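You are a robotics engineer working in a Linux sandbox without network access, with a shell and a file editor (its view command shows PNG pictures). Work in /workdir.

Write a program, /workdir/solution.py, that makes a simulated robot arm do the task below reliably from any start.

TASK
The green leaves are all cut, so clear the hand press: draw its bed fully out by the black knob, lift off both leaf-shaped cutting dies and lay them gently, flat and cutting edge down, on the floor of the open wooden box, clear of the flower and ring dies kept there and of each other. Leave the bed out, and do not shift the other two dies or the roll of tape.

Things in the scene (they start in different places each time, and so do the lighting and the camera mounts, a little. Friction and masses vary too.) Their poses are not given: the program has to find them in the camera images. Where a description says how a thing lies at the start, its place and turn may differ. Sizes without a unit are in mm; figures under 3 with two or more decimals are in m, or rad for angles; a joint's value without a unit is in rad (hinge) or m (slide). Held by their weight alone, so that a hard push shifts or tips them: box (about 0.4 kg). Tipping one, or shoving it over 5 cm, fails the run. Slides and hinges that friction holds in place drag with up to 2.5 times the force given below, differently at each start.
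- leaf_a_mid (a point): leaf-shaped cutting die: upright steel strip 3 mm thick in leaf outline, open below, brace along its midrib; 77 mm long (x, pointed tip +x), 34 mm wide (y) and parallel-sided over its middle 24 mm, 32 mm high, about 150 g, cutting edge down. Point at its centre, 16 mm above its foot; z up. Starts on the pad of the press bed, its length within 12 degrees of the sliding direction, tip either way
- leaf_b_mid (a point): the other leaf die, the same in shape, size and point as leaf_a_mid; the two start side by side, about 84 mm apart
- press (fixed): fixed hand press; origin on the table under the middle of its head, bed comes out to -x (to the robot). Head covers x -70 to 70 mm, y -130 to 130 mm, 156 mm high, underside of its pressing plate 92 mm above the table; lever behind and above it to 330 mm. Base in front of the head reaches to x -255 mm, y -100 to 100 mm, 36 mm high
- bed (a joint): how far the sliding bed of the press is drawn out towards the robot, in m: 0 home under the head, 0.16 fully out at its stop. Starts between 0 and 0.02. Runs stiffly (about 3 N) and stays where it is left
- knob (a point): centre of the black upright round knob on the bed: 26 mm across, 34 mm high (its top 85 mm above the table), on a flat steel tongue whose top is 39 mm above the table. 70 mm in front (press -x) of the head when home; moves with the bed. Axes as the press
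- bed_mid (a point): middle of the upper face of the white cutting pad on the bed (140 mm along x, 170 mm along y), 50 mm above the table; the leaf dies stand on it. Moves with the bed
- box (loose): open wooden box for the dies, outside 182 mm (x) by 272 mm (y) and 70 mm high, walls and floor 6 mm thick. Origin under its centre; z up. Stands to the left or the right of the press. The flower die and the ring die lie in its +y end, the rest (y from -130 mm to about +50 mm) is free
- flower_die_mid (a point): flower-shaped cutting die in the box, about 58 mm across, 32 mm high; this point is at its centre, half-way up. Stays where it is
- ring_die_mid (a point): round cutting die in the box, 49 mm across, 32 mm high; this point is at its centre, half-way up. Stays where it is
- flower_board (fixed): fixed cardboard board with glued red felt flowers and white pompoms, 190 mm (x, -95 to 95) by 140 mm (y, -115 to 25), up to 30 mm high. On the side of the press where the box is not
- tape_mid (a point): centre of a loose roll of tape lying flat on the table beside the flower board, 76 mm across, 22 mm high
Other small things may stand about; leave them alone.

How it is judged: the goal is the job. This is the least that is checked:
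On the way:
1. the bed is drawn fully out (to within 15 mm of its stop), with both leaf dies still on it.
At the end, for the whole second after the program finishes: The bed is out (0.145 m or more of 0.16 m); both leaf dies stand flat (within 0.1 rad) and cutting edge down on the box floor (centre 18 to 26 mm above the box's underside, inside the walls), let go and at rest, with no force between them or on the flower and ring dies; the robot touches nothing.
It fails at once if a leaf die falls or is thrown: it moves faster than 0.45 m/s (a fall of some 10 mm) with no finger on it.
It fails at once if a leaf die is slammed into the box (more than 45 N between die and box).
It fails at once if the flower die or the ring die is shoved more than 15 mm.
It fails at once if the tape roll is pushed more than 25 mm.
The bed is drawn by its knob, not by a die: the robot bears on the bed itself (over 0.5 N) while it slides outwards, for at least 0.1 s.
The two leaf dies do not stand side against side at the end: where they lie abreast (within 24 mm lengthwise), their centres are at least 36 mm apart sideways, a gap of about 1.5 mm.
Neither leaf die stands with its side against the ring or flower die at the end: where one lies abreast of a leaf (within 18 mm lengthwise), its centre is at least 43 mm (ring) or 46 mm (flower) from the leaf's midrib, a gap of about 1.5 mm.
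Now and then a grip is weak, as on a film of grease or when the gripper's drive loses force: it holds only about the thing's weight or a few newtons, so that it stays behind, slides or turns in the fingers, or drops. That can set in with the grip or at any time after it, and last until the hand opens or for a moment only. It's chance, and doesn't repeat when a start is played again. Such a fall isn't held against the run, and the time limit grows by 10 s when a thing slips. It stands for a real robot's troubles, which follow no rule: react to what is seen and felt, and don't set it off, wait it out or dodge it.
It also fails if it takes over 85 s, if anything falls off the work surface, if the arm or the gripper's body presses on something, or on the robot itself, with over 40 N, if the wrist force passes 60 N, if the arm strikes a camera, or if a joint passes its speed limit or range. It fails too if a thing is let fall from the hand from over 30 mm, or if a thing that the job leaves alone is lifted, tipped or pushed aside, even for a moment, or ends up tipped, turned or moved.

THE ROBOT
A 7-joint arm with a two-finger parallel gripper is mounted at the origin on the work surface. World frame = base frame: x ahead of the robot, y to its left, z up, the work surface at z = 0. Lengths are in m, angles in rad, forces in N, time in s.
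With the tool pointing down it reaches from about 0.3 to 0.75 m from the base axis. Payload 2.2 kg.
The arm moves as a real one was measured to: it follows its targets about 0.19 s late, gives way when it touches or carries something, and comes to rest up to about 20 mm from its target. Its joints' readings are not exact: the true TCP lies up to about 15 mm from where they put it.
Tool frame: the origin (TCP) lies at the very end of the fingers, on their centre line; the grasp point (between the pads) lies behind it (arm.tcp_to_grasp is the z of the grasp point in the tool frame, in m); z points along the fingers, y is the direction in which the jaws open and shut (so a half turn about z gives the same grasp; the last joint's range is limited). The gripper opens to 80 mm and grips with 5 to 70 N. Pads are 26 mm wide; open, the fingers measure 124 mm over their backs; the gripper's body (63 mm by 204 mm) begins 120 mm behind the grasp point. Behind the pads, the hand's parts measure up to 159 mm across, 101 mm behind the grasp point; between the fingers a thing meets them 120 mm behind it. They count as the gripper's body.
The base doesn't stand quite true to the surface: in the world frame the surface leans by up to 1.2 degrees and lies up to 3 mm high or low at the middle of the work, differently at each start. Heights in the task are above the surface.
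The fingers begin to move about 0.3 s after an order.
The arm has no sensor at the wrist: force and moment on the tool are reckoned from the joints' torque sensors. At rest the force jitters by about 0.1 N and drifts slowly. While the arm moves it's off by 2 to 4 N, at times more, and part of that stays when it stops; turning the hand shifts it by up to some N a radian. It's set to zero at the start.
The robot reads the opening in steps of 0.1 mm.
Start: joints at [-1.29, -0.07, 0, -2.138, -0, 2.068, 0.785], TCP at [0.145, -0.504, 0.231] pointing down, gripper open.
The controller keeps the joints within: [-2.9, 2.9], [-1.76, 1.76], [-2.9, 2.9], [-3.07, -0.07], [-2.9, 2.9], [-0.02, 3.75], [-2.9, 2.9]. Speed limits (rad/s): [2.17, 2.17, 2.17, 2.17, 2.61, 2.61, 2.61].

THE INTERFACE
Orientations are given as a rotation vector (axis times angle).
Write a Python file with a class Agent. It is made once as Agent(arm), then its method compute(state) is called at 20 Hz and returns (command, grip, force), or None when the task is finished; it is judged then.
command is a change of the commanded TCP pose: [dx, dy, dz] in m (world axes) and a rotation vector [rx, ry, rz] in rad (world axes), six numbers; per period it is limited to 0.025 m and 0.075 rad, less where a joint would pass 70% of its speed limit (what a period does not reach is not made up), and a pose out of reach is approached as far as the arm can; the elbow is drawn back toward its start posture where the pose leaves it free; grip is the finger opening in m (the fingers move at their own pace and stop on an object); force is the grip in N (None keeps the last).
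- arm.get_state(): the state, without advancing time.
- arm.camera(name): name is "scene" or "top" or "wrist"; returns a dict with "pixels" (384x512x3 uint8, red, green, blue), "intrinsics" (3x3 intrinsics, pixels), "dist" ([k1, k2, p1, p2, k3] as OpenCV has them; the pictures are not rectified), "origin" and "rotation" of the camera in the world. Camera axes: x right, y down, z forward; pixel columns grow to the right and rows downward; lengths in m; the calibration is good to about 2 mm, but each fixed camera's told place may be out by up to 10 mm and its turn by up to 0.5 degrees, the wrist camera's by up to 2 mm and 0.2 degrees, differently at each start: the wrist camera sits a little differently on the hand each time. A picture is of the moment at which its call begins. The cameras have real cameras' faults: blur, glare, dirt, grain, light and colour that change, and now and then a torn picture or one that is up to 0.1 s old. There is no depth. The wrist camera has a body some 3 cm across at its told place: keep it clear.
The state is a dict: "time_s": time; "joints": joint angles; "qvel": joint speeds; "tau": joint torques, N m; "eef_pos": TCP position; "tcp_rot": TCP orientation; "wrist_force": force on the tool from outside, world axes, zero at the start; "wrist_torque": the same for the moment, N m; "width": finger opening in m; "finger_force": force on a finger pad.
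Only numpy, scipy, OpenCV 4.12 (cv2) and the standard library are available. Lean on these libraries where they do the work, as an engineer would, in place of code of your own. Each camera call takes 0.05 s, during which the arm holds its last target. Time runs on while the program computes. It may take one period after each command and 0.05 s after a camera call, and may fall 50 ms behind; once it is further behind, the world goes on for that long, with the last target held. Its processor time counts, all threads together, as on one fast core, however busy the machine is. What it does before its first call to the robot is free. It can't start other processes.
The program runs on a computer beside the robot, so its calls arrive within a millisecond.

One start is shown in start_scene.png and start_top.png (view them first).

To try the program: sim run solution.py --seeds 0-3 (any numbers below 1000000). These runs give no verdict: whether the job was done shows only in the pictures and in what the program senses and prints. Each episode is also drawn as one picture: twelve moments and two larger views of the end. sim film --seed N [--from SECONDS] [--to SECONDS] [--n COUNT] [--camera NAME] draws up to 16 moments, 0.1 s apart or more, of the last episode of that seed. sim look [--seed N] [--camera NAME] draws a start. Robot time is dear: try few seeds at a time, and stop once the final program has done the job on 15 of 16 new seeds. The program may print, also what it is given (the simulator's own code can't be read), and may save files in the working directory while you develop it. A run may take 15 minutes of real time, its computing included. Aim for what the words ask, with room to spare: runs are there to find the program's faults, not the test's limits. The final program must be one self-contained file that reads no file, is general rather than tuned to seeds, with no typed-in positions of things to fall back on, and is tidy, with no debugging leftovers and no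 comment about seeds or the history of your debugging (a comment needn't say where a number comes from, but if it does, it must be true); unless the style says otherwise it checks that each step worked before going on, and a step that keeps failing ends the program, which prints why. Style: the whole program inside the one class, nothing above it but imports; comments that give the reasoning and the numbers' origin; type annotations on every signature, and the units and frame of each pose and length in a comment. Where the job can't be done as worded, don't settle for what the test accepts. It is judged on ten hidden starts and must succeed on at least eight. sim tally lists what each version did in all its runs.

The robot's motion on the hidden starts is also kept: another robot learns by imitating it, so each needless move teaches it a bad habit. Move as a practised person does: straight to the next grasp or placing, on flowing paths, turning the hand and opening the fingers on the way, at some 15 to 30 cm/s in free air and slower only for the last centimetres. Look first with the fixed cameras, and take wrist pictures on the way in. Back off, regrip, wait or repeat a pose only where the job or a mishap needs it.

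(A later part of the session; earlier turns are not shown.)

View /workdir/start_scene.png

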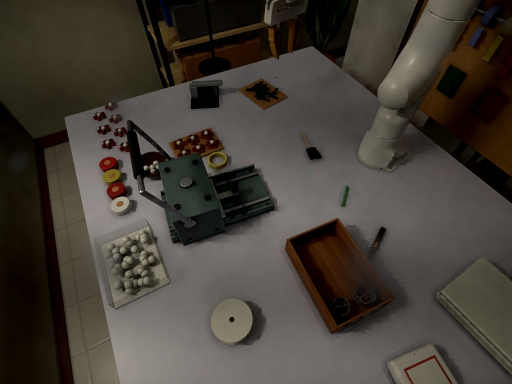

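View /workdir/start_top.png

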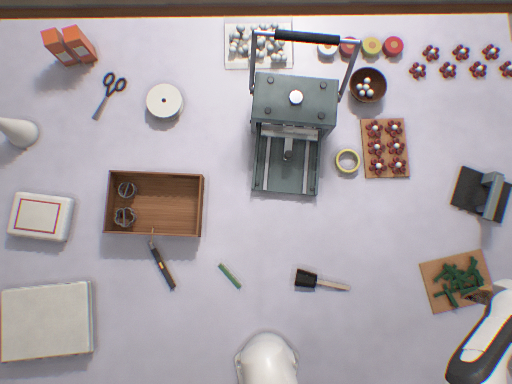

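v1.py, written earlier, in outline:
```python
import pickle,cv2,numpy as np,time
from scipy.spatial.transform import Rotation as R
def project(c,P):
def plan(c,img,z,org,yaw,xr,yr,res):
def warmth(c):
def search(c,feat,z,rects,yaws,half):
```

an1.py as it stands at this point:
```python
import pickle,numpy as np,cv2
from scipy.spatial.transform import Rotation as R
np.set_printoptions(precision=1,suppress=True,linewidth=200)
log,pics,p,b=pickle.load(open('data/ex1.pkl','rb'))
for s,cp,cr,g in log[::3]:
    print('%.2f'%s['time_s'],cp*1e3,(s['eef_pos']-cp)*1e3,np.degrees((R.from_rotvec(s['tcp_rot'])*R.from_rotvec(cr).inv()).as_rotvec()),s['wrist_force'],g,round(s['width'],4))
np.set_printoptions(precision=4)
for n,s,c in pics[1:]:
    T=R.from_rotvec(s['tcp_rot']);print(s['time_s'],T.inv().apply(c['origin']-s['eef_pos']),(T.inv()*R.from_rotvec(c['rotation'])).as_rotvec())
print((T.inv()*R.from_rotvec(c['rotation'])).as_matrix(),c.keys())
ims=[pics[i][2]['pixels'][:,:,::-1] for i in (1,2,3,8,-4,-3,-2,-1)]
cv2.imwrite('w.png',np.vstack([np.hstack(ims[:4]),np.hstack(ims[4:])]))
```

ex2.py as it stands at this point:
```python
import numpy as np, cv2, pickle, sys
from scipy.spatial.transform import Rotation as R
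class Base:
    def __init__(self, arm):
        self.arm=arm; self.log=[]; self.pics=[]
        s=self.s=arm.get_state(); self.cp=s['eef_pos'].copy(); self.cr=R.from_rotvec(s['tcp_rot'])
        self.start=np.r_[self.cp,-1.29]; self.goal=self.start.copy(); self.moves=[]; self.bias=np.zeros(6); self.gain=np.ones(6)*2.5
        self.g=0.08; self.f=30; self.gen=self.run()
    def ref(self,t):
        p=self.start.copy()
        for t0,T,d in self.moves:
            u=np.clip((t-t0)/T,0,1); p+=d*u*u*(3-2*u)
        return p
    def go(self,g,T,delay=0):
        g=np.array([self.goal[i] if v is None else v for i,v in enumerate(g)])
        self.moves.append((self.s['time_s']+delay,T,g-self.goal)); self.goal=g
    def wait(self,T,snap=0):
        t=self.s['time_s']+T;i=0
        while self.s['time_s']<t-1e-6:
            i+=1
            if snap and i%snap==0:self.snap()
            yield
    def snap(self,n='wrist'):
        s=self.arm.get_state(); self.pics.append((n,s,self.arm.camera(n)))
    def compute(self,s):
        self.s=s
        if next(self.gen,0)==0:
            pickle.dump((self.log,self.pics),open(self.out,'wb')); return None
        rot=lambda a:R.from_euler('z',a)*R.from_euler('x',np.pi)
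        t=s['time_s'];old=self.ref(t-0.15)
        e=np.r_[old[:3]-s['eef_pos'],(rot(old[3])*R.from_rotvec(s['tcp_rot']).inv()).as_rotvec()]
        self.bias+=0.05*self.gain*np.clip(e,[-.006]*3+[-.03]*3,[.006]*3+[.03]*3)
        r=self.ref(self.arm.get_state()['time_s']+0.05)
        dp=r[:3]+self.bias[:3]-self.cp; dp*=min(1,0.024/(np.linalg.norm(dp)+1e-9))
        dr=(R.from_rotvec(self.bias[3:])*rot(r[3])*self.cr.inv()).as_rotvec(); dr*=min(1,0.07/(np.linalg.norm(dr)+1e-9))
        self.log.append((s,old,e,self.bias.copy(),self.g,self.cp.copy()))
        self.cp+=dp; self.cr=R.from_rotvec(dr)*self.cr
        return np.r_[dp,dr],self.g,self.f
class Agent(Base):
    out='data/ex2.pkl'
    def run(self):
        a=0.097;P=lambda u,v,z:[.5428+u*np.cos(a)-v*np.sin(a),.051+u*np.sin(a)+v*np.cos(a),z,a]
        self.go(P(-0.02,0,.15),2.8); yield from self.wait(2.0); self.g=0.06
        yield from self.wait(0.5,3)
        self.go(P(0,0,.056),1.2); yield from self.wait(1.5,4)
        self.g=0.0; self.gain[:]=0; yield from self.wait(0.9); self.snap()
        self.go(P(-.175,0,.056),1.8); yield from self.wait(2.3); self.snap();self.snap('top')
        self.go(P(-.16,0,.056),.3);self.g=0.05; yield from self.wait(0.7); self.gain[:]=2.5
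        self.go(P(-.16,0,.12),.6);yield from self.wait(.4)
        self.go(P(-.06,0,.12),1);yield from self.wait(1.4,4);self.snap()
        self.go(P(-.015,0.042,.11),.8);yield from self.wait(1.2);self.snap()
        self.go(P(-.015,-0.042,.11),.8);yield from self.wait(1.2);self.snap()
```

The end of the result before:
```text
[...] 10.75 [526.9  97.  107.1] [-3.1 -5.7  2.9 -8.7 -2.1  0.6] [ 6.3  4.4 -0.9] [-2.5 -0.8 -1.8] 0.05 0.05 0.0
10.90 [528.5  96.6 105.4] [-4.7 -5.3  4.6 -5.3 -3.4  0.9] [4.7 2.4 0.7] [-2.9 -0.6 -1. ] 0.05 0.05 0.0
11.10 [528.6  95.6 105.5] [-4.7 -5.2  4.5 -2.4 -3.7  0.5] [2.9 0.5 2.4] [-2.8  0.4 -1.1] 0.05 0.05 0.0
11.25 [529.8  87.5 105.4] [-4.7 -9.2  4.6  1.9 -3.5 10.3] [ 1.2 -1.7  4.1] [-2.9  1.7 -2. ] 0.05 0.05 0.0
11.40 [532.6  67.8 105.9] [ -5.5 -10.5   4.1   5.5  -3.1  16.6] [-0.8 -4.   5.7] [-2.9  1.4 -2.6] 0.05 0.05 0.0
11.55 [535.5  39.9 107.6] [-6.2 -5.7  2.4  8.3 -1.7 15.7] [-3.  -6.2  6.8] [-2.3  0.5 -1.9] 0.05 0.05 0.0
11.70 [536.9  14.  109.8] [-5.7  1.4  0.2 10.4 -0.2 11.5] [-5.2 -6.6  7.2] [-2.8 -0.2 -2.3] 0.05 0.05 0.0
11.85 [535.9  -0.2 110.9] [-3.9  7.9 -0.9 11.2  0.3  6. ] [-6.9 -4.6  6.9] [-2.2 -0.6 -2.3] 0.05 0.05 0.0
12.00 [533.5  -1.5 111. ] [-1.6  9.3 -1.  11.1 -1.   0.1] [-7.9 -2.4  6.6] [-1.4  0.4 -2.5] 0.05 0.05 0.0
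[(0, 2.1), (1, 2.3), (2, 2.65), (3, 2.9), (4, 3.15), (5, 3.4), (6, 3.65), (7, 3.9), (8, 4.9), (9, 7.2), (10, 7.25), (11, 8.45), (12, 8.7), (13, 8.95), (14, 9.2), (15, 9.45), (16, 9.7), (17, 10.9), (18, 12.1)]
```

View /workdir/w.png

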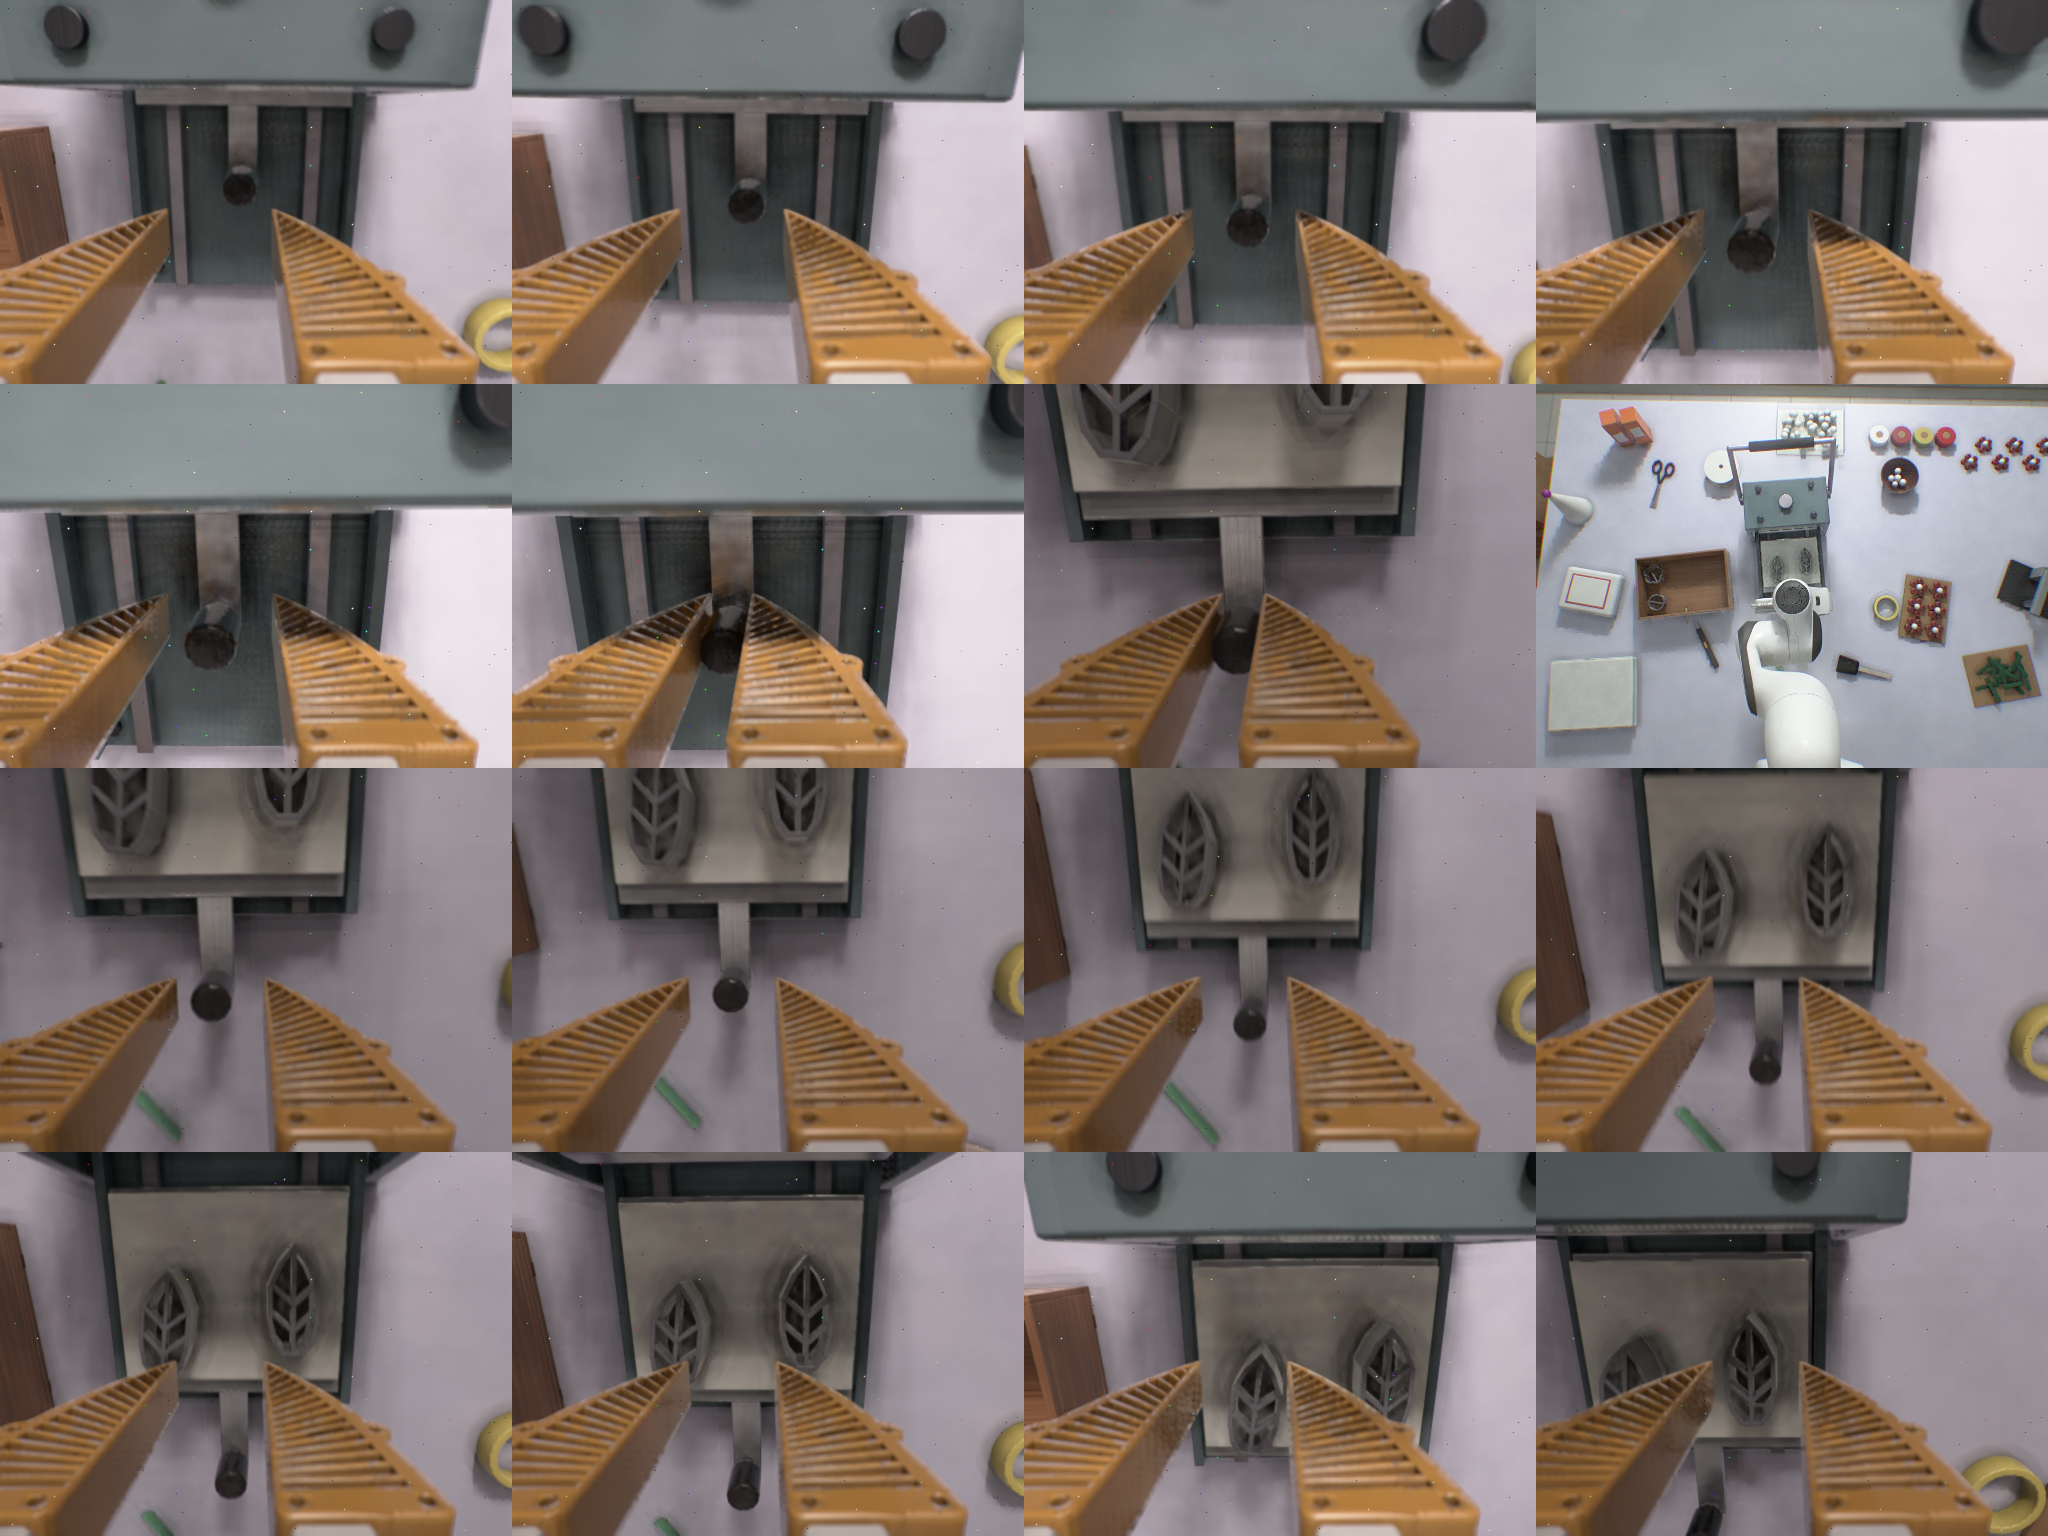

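```bash
cd /workdir; cat > kin.py <<'E'
import numpy as np
from scipy.spatial.transform import Rotation as R
DH=[(0,.333,0),(0,0,-np.pi/2),(0,.316,np.pi/2),(.0825,0,np.pi/2),(-.0825,.384,-np.pi/2),(0,0,np.pi/2),(.088,0,np.pi/2)]
def fk(q,L=0.107+0.2104):
    T=np.eye(4);Z=[];O=[]
    for (a,d,al),t in zip(DH,q):
        ca,sa,c,s=np.cos(al),np.sin(al),np.cos(t),np.sin(t)
        T=T@np.array([[c,-s,0,a],[s*ca,c*ca,-sa,-d*sa],[s*sa,c*sa,ca,d*ca],[0,0,0,1]]);Z.append(T[:3,2]);O.append(T[:3,3])
    p=T[:3,3]+L*T[:3,2];Z=np.array(Z)
    return p,T[:3,:3]@R.from_euler('z',-np.pi/4).as_matrix(),np.vstack([np.cross(Z,p-np.array(O)).T,Z.T])
E
cat > id.py <<'E'
import pickle
from kin import *
np.set_printoptions(precision=4,suppress=True,linewidth=200)
log,pics,_,_=pickle.load(open('data/ex1.pkl','rb'))
for i in (0,100,250):
    s=log[i][0];p,Rm,J=fk(s['joints']);print(p-s['eef_pos'],(R.from_matrix(Rm)*R.from_rotvec(s['tcp_rot']).inv()).as_rotvec(),s['joints'])
t=np.array([l[0]['time_s'] for l in log]);q=np.array([l[0]['joints'] for l in log]);v=np.array([l[0]['qvel'] for l in log])
L=0.107+0.2104+(fk(q[0])[0]-log[0][0]['eef_pos'])[2];print(L)
q0=np.array([-1.29,-0.07,0,-2.138,0,2.068,0.785]);qc=[];x=q[0].copy()
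for s,cp,cr,g in log:
    for k in range(3):
        p,Rm,J=fk(x,L);e=np.r_[cp-p,(R.from_rotvec(cr)*R.from_matrix(Rm).inv()).as_rotvec()];Ji=np.linalg.pinv(J)
        x=x+Ji@e+(np.eye(7)-Ji@J)@(s['joints']-x)*0.3
    qc.append(x.copy())
qc=np.array(qc)
import matplotlib
E
sed -i '$d' id.py; cat >> id.py <<'E'
a=np.gradient(v,t,axis=0)
for j in range(7):
    m=abs(v[:,j])>0.015
    A=np.c_[v[:,j],np.sign(v[:,j]),a[:,j],np.ones(len(t))][m];y=(qc-q)[m,j]
    c=np.linalg.lstsq(A,y,rcond=None)[0];print(j,m.sum(),c,np.std(A@c-y),np.abs((qc-q)[~m,j]).max())
for i in range(0,len(t),6):print('%.2f'%t[i],(qc-q)[i]*1e3,v[i])
E
python3 id.py
cat > an4.py <<'E'
import pickle,numpy as np,cv2
from v1 import *
log,pics=pickle.load(open('data/ex2.pkl','rb'))
a=0.097;o=np.array([.5428,.051])
ims=[]
for i in (13,14,15,16,17,18):
    c=pics[i][2]
    im=plan(c,c['pixels'],0.078,o,a,(-.11,.06),(-.1,.1),0.0003)[::-1,::-1,::-1]
    im=np.clip(im*1.7,0,255).astype('u1').copy()
    ims.append(im)
cv2.imwrite('w.png',np.vstack([np.hstack(ims[:3]),np.hstack(ims[3:])]))
E
python3 an4.py
```

View /workdir/w.png

```text
[-0.      0.     -0.0051] [ 0.     -0.      0.0004] [-1.29   -0.0708  0.     -2.1423  0.      2.0678  0.785 ]
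[-0.0001  0.0001 -0.0051] [ 0.     -0.      0.0004] [-0.1249 -0.0343  0.213  -2.2651  0.0249  2.2218  0.7838]
[ 0.0001  0.0001 -0.0051] [-0.     -0.      0.0004] [ 0.3036 -0.0516  0.2135 -2.3878  0.0192  2.3605  1.1382]
0.3123000364794718
0 279 [ 0.1593 -0.0026  0.0337 -0.0026] 0.008471392848923799 0.012177507016947815
1 177 [ 0.223   0.0192  0.0272 -0.0054] 0.008313350391183751 0.05416908278787688
2 239 [ 0.0877  0.01   -0.0083  0.0188] 0.007778806910902102 0.03668827375345424
3 164 [0.2521 0.0126 0.0232 0.0031] 0.008512171428903545 0.037871394027526595
4 97 [0.1804 0.0179 0.0055 0.0051] 0.00599352225179648 0.02986876034356476
5 109 [ 0.1551  0.0225  0.0145 -0.0081] 0.008026217873348326 0.04661788983001758
6 133 [ 0.1882  0.0207  0.0014 -0.0071] 0.006556745237158175 0.03467623329592928
0.05 [-0.0119 -0.      0.0117  0.0001  0.0009 -0.0001  0.3975] [ 0.0003 -0.0009 -0.0013 -0.0003  0.0022 -0.0007 -0.001 ]
0.35 [ 15.6571 -49.19    13.5776 -56.1159   2.1847  14.3751 -18.6302] [ 0.0226 -0.0101  0.0383 -0.058  -0.0004  0.0005  0.0004]
0.65 [  39.9645 -120.208    27.8563 -125.1598   15.441    29.8023  -46.6715] [ 0.1784 -0.3111  0.1343 -0.3563  0.0009  0.0005 -0.1084]
0.95 [  71.4974 -140.7735   35.2072 -138.424    42.225    29.6279  -57.8198] [ 0.3328 -0.4837  0.2043 -0.5002  0.0978  0.0107 -0.154 ]
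1.25 [ 101.3887 -118.2488   47.5815 -104.6616   57.2679   19.8596  -48.1785] [ 0.5153 -0.4502  0.2623 -0.4204  0.1883 -0.     -0.1044]
1.55 [108.4196 -52.0462  60.3473 -42.5264  60.6098  19.4533 -34.6762] [ 0.6397 -0.2325  0.2945 -0.1913  0.2031 -0.0011 -0.0016]
1.85 [ 81.3017  29.7124  67.4686  21.4617  43.6453  30.8089 -19.0918] [0.5876 0.0057 0.2728 0.0008 0.1225 0.0995 0.0006]
2.15 [39.831  97.1466 62.7323 79.5652 15.0628 22.5036  1.2717] [0.4387 0.2821 0.1894 0.2198 0.0011 0.1072 0.026 ]
2.45 [ 10.5925  84.3376  45.2635  72.3897 -21.4949  12.5448  14.8268] [ 0.2934  0.3489  0.0581  0.2698 -0.0371  0.0559  0.0272]
2.75 [ -4.9409  28.7636  14.1471  28.1094 -16.1398   6.7651  14.0207] [ 0.1239  0.1598 -0.012   0.1131 -0.078   0.0106  0.0528]
3.05 [ -6.3157  14.0001  10.7756  16.7381 -10.5798   7.5183  15.1777] [ 0.1342  0.0116 -0.1484 -0.002  -0.0489  0.0008  0.0192]
3.35 [ -5.6045  15.45    11.3073  16.4183 -10.6599   8.7818  16.5163] [ 0.1346  0.0116 -0.1253  0.0005 -0.0421 -0.0009  0.0354]
3.70 [ -7.589   50.0281  13.8058  37.8714 -22.2128  20.529   25.2049] [ 0.0891  0.0402 -0.0831  0.0124 -0.0525  0.0391  0.0392]
4.00 [ -6.6074 114.5607  12.9261  85.033  -41.2487  26.3204  38.8479] [ 0.0813  0.351  -0.0685  0.2167 -0.1406  0.1347  0.1063]
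4.30 [ -0.2584  65.4      7.0171  58.0465 -29.6762   9.0837  30.3272] [ 0.0881  0.3592 -0.0876  0.2493 -0.0946  0.0618  0.0681]
4.60 [  0.6129  10.2312   6.4092  17.6382 -18.6747   4.2504  22.7023] [ 0.0876  0.0257 -0.0844  0.0276 -0.006   0.0005  0.0071]
4.90 [  0.125    9.8328   5.3839  15.3098 -18.3523   4.2533  21.436 ] [ 0.0778 -0.     -0.0764 -0.0014 -0.003  -0.0003  0.0022]
5.25 [  0.343   12.9378   5.41    12.7657 -18.9409   9.7062  21.995 ] [ 0.0503 -0.0011 -0.0495  0.0001 -0.0029 -0.      0.0026]
5.55 [  1.7683  36.77     4.4133 -11.0809 -24.287   55.753   25.6294] [ 0.0623  0.1029 -0.0589 -0.0293 -0.0226  0.1468  0.0171]
5.85 [  2.9701  28.976    2.816   -9.8803 -24.6071  48.7537  26.3464] [ 0.0576  0.1651 -0.0562 -0.0759 -0.0268  0.2189  0.0174]
6.15 [  2.9189   0.9124   2.7427  -1.4218 -20.2204  17.6815  23.6605] [ 0.0499  0.0245 -0.0508 -0.0014  0.0002  0.021  -0.0009]
6.45 [  2.8114   0.1928   2.4761  -1.4225 -19.1418  16.1116  22.8857] [ 0.0443  0.0004 -0.0442 -0.0014 -0.0006  0.0011 -0.001 ]
6.75 [  2.8719   0.1032   2.3992  -1.4277 -18.1831  16.0202  22.1954] [ 0.0397 -0.0002 -0.0404 -0.0007 -0.0003  0.001  -0.0005]
7.10 [  6.2593   0.4539   4.9695  -0.9101 -17.7389  15.8584  27.8767] [ 0.0546 -0.0005 -0.0139 -0.     -0.0008  0.001   0.0394]
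7.40 [  2.2614   0.387    1.6645  -0.9132 -16.9259  15.755   21.0451] [ 0.0322  0.0003 -0.0353  0.0002  0.0008  0.0002 -0.001 ]
7.70 [  3.0982   0.3325   2.2914  -0.9136 -16.2205  15.7547  20.5439] [ 0.0295  0.0009 -0.0296  0.0008 -0.0014  0.0007  0.0005]
8.05 [ -3.4401  -0.2304  -3.6845  -1.5445 -15.0121  15.8574   7.1649] [ 0.0156  0.     -0.0264 -0.0004 -0.0006 -0.0002  0.0005]
8.35 [  0.7869  -0.454    1.182   -1.7722 -14.1083  15.8571  -0.2843] [-0.0003  0.0003 -0.0382 -0.0011  0.0004  0.      0.0004]
8.65 [  1.8905  -0.4717   1.6488  -1.7728 -13.8441  15.8554  -0.4702] [ 0.0205 -0.0004 -0.0136 -0.      0.001   0.0009  0.    ]
8.95 [  1.5005  -0.4878   1.4226  -1.7736 -13.4692  15.8624  -0.7482] [ 0.0142  0.0002 -0.0169 -0.0007 -0.0009  0.0001 -0.0013]
9.35 [  1.8612 -39.5316   2.2445 -49.2823  -9.7456  26.2211  -1.958 ] [ 0.0111 -0.0017 -0.0071 -0.0391  0.001   0.0202 -0.0009]
9.75 [  2.6271 -84.8514   3.0767 -89.6173  -1.4631  29.3986  -4.1732] [ 0.0161 -0.2591 -0.0061 -0.3211 -0.0002  0.0495 -0.0003]
10.10 [   5.7268 -101.4724    1.8675 -102.9709    8.1809   27.9677   -5.9278] [ 0.0183 -0.3041 -0.003  -0.3396  0.0005  0.035  -0.0005]
10.50 [  8.3713 -81.2394  -0.0367 -73.6031  14.9838  21.0155  -5.5502] [ 0.0223 -0.3102 -0.0064 -0.3134  0.0004  0.0018 -0.0006]
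10.85 [  8.7506 -43.5036  -1.5276 -35.8507  16.4859  17.1567  -4.0611] [ 0.0148 -0.1671 -0.0061 -0.1488 -0.0005 -0.0001 -0.0007]
11.25 [  7.4834 -17.3914  -1.0582 -13.8496  14.99    17.183   -2.9535] [ 0.0071 -0.0002 -0.0099 -0.0007  0.0014 -0.0011  0.0004]
11.60 [  7.297  -17.3618  -0.6546 -13.8518  13.8194  17.1954  -2.0816] [ 0.0064 -0.0003 -0.0069  0.0009 -0.0004  0.0003 -0.0004]
12.00 [  9.3049 -15.0327   2.8444 -11.2881  14.0771  16.9712   2.3528] [ 0.006   0.0005 -0.0047 -0.0003 -0.0007  0.0008  0.0008]
12.30 [29.7576 18.4484 35.2454 26.0241 26.6307 10.3402 43.7967] [ 0.1577 -0.0006  0.001   0.0057  0.0007  0.0202  0.121 ]
12.60 [40.0244 77.5992 50.5071 80.2123 29.701   0.1802 66.9363] [ 0.2069  0.1502  0.1992  0.2059  0.0488 -0.0012  0.2983]
12.90 [ 35.4682 106.0686  48.5942 116.6549  14.7336 -19.9894  73.194 ] [ 0.217   0.3378  0.2015  0.3766  0.0005 -0.0007  0.3501]
13.20 [ 30.5471 111.7195  36.9542 138.5993 -15.7028 -51.2479  74.7142] [ 0.2152  0.4023  0.1401  0.4726  0.0006 -0.0513  0.3106]
13.50 [ 27.8918  98.9813  20.2138 132.0522 -37.9901 -58.4839  65.9413] [ 0.2085  0.3735  0.0448  0.4844 -0.0946 -0.1271  0.2566]
13.80 [ 18.2234  61.5971   7.5534  89.2427 -29.0247 -49.0347  41.0849] [ 0.1413  0.2578 -0.0004  0.3348 -0.0571 -0.0974  0.1357]
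14.10 [  5.6491  18.7969  -1.0605  36.0301 -20.9808 -33.7651  22.0568] [ 0.0471  0.0529 -0.0348  0.0618  0.     -0.0193  0.0054]
14.40 [  4.9927  15.0236   1.3506  31.6217 -17.7154 -31.6272  19.7226] [ 0.0646 -0.0007 -0.0688  0.0019 -0.0008 -0.0013  0.0012]
14.70 [  4.1709  14.4733   1.6555  31.2411 -13.9662 -31.5019  17.0991] [ 0.0615 -0.0005 -0.0616  0.0021  0.0005  0.001  -0.0011]
15.05 [  5.9509  43.6648  -0.6484  11.9549 -19.0096  21.4584  20.4952] [ 0.0545  0.0724 -0.0565  0.001   0.0001  0.0003 -0.0003]
15.35 [  7.0552  24.6976  -1.588    3.2812 -21.3489  32.0881  22.0288] [ 0.0544  0.1828 -0.0583 -0.02   -0.001   0.1614  0.0001]
15.65 [  6.3529   1.5671  -0.5633   4.0902 -17.3074  14.1814  19.2269] [ 0.0411  0.0039 -0.0399  0.0007 -0.0002  0.015  -0.0002]
15.95 [  5.3949   1.2634  -0.1903   4.0605 -13.8801  13.3347  16.8382] [ 0.0387 -0.0004 -0.0382 -0.0003  0.0003  0.0009  0.0003]
16.30 [  7.4279 -32.5715   4.4257 -21.609   -6.2997   5.44    18.8818] [ 0.0253  0.0003 -0.02    0.0009  0.0004 -0.0004  0.0002]
16.60 [  11.4337 -124.1483   14.1593  -83.4901   14.6665  -34.6985   25.3089] [ 0.1053 -0.3745  0.0012 -0.2681 -0.0013 -0.0323  0.0876]
16.90 [  0.3654 -25.3253   2.306  -17.6848  17.7133 -15.5782   5.1055] [ 0.0293 -0.2153  0.0004 -0.1535  0.0007 -0.0196  0.024 ]
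17.20 [  1.6663  -9.4864   3.3934  -0.4294  17.882  -15.1977   4.158 ] [ 0.0178 -0.0005 -0.0322 -0.0127 -0.0002 -0.0004  0.0005]
17.50 [  1.7596  -9.5107   3.7559   0.2763  18.1522 -15.1957   3.9531] [ 0.0288  0.0003 -0.026   0.0004  0.0007 -0.0008 -0.0001]
```

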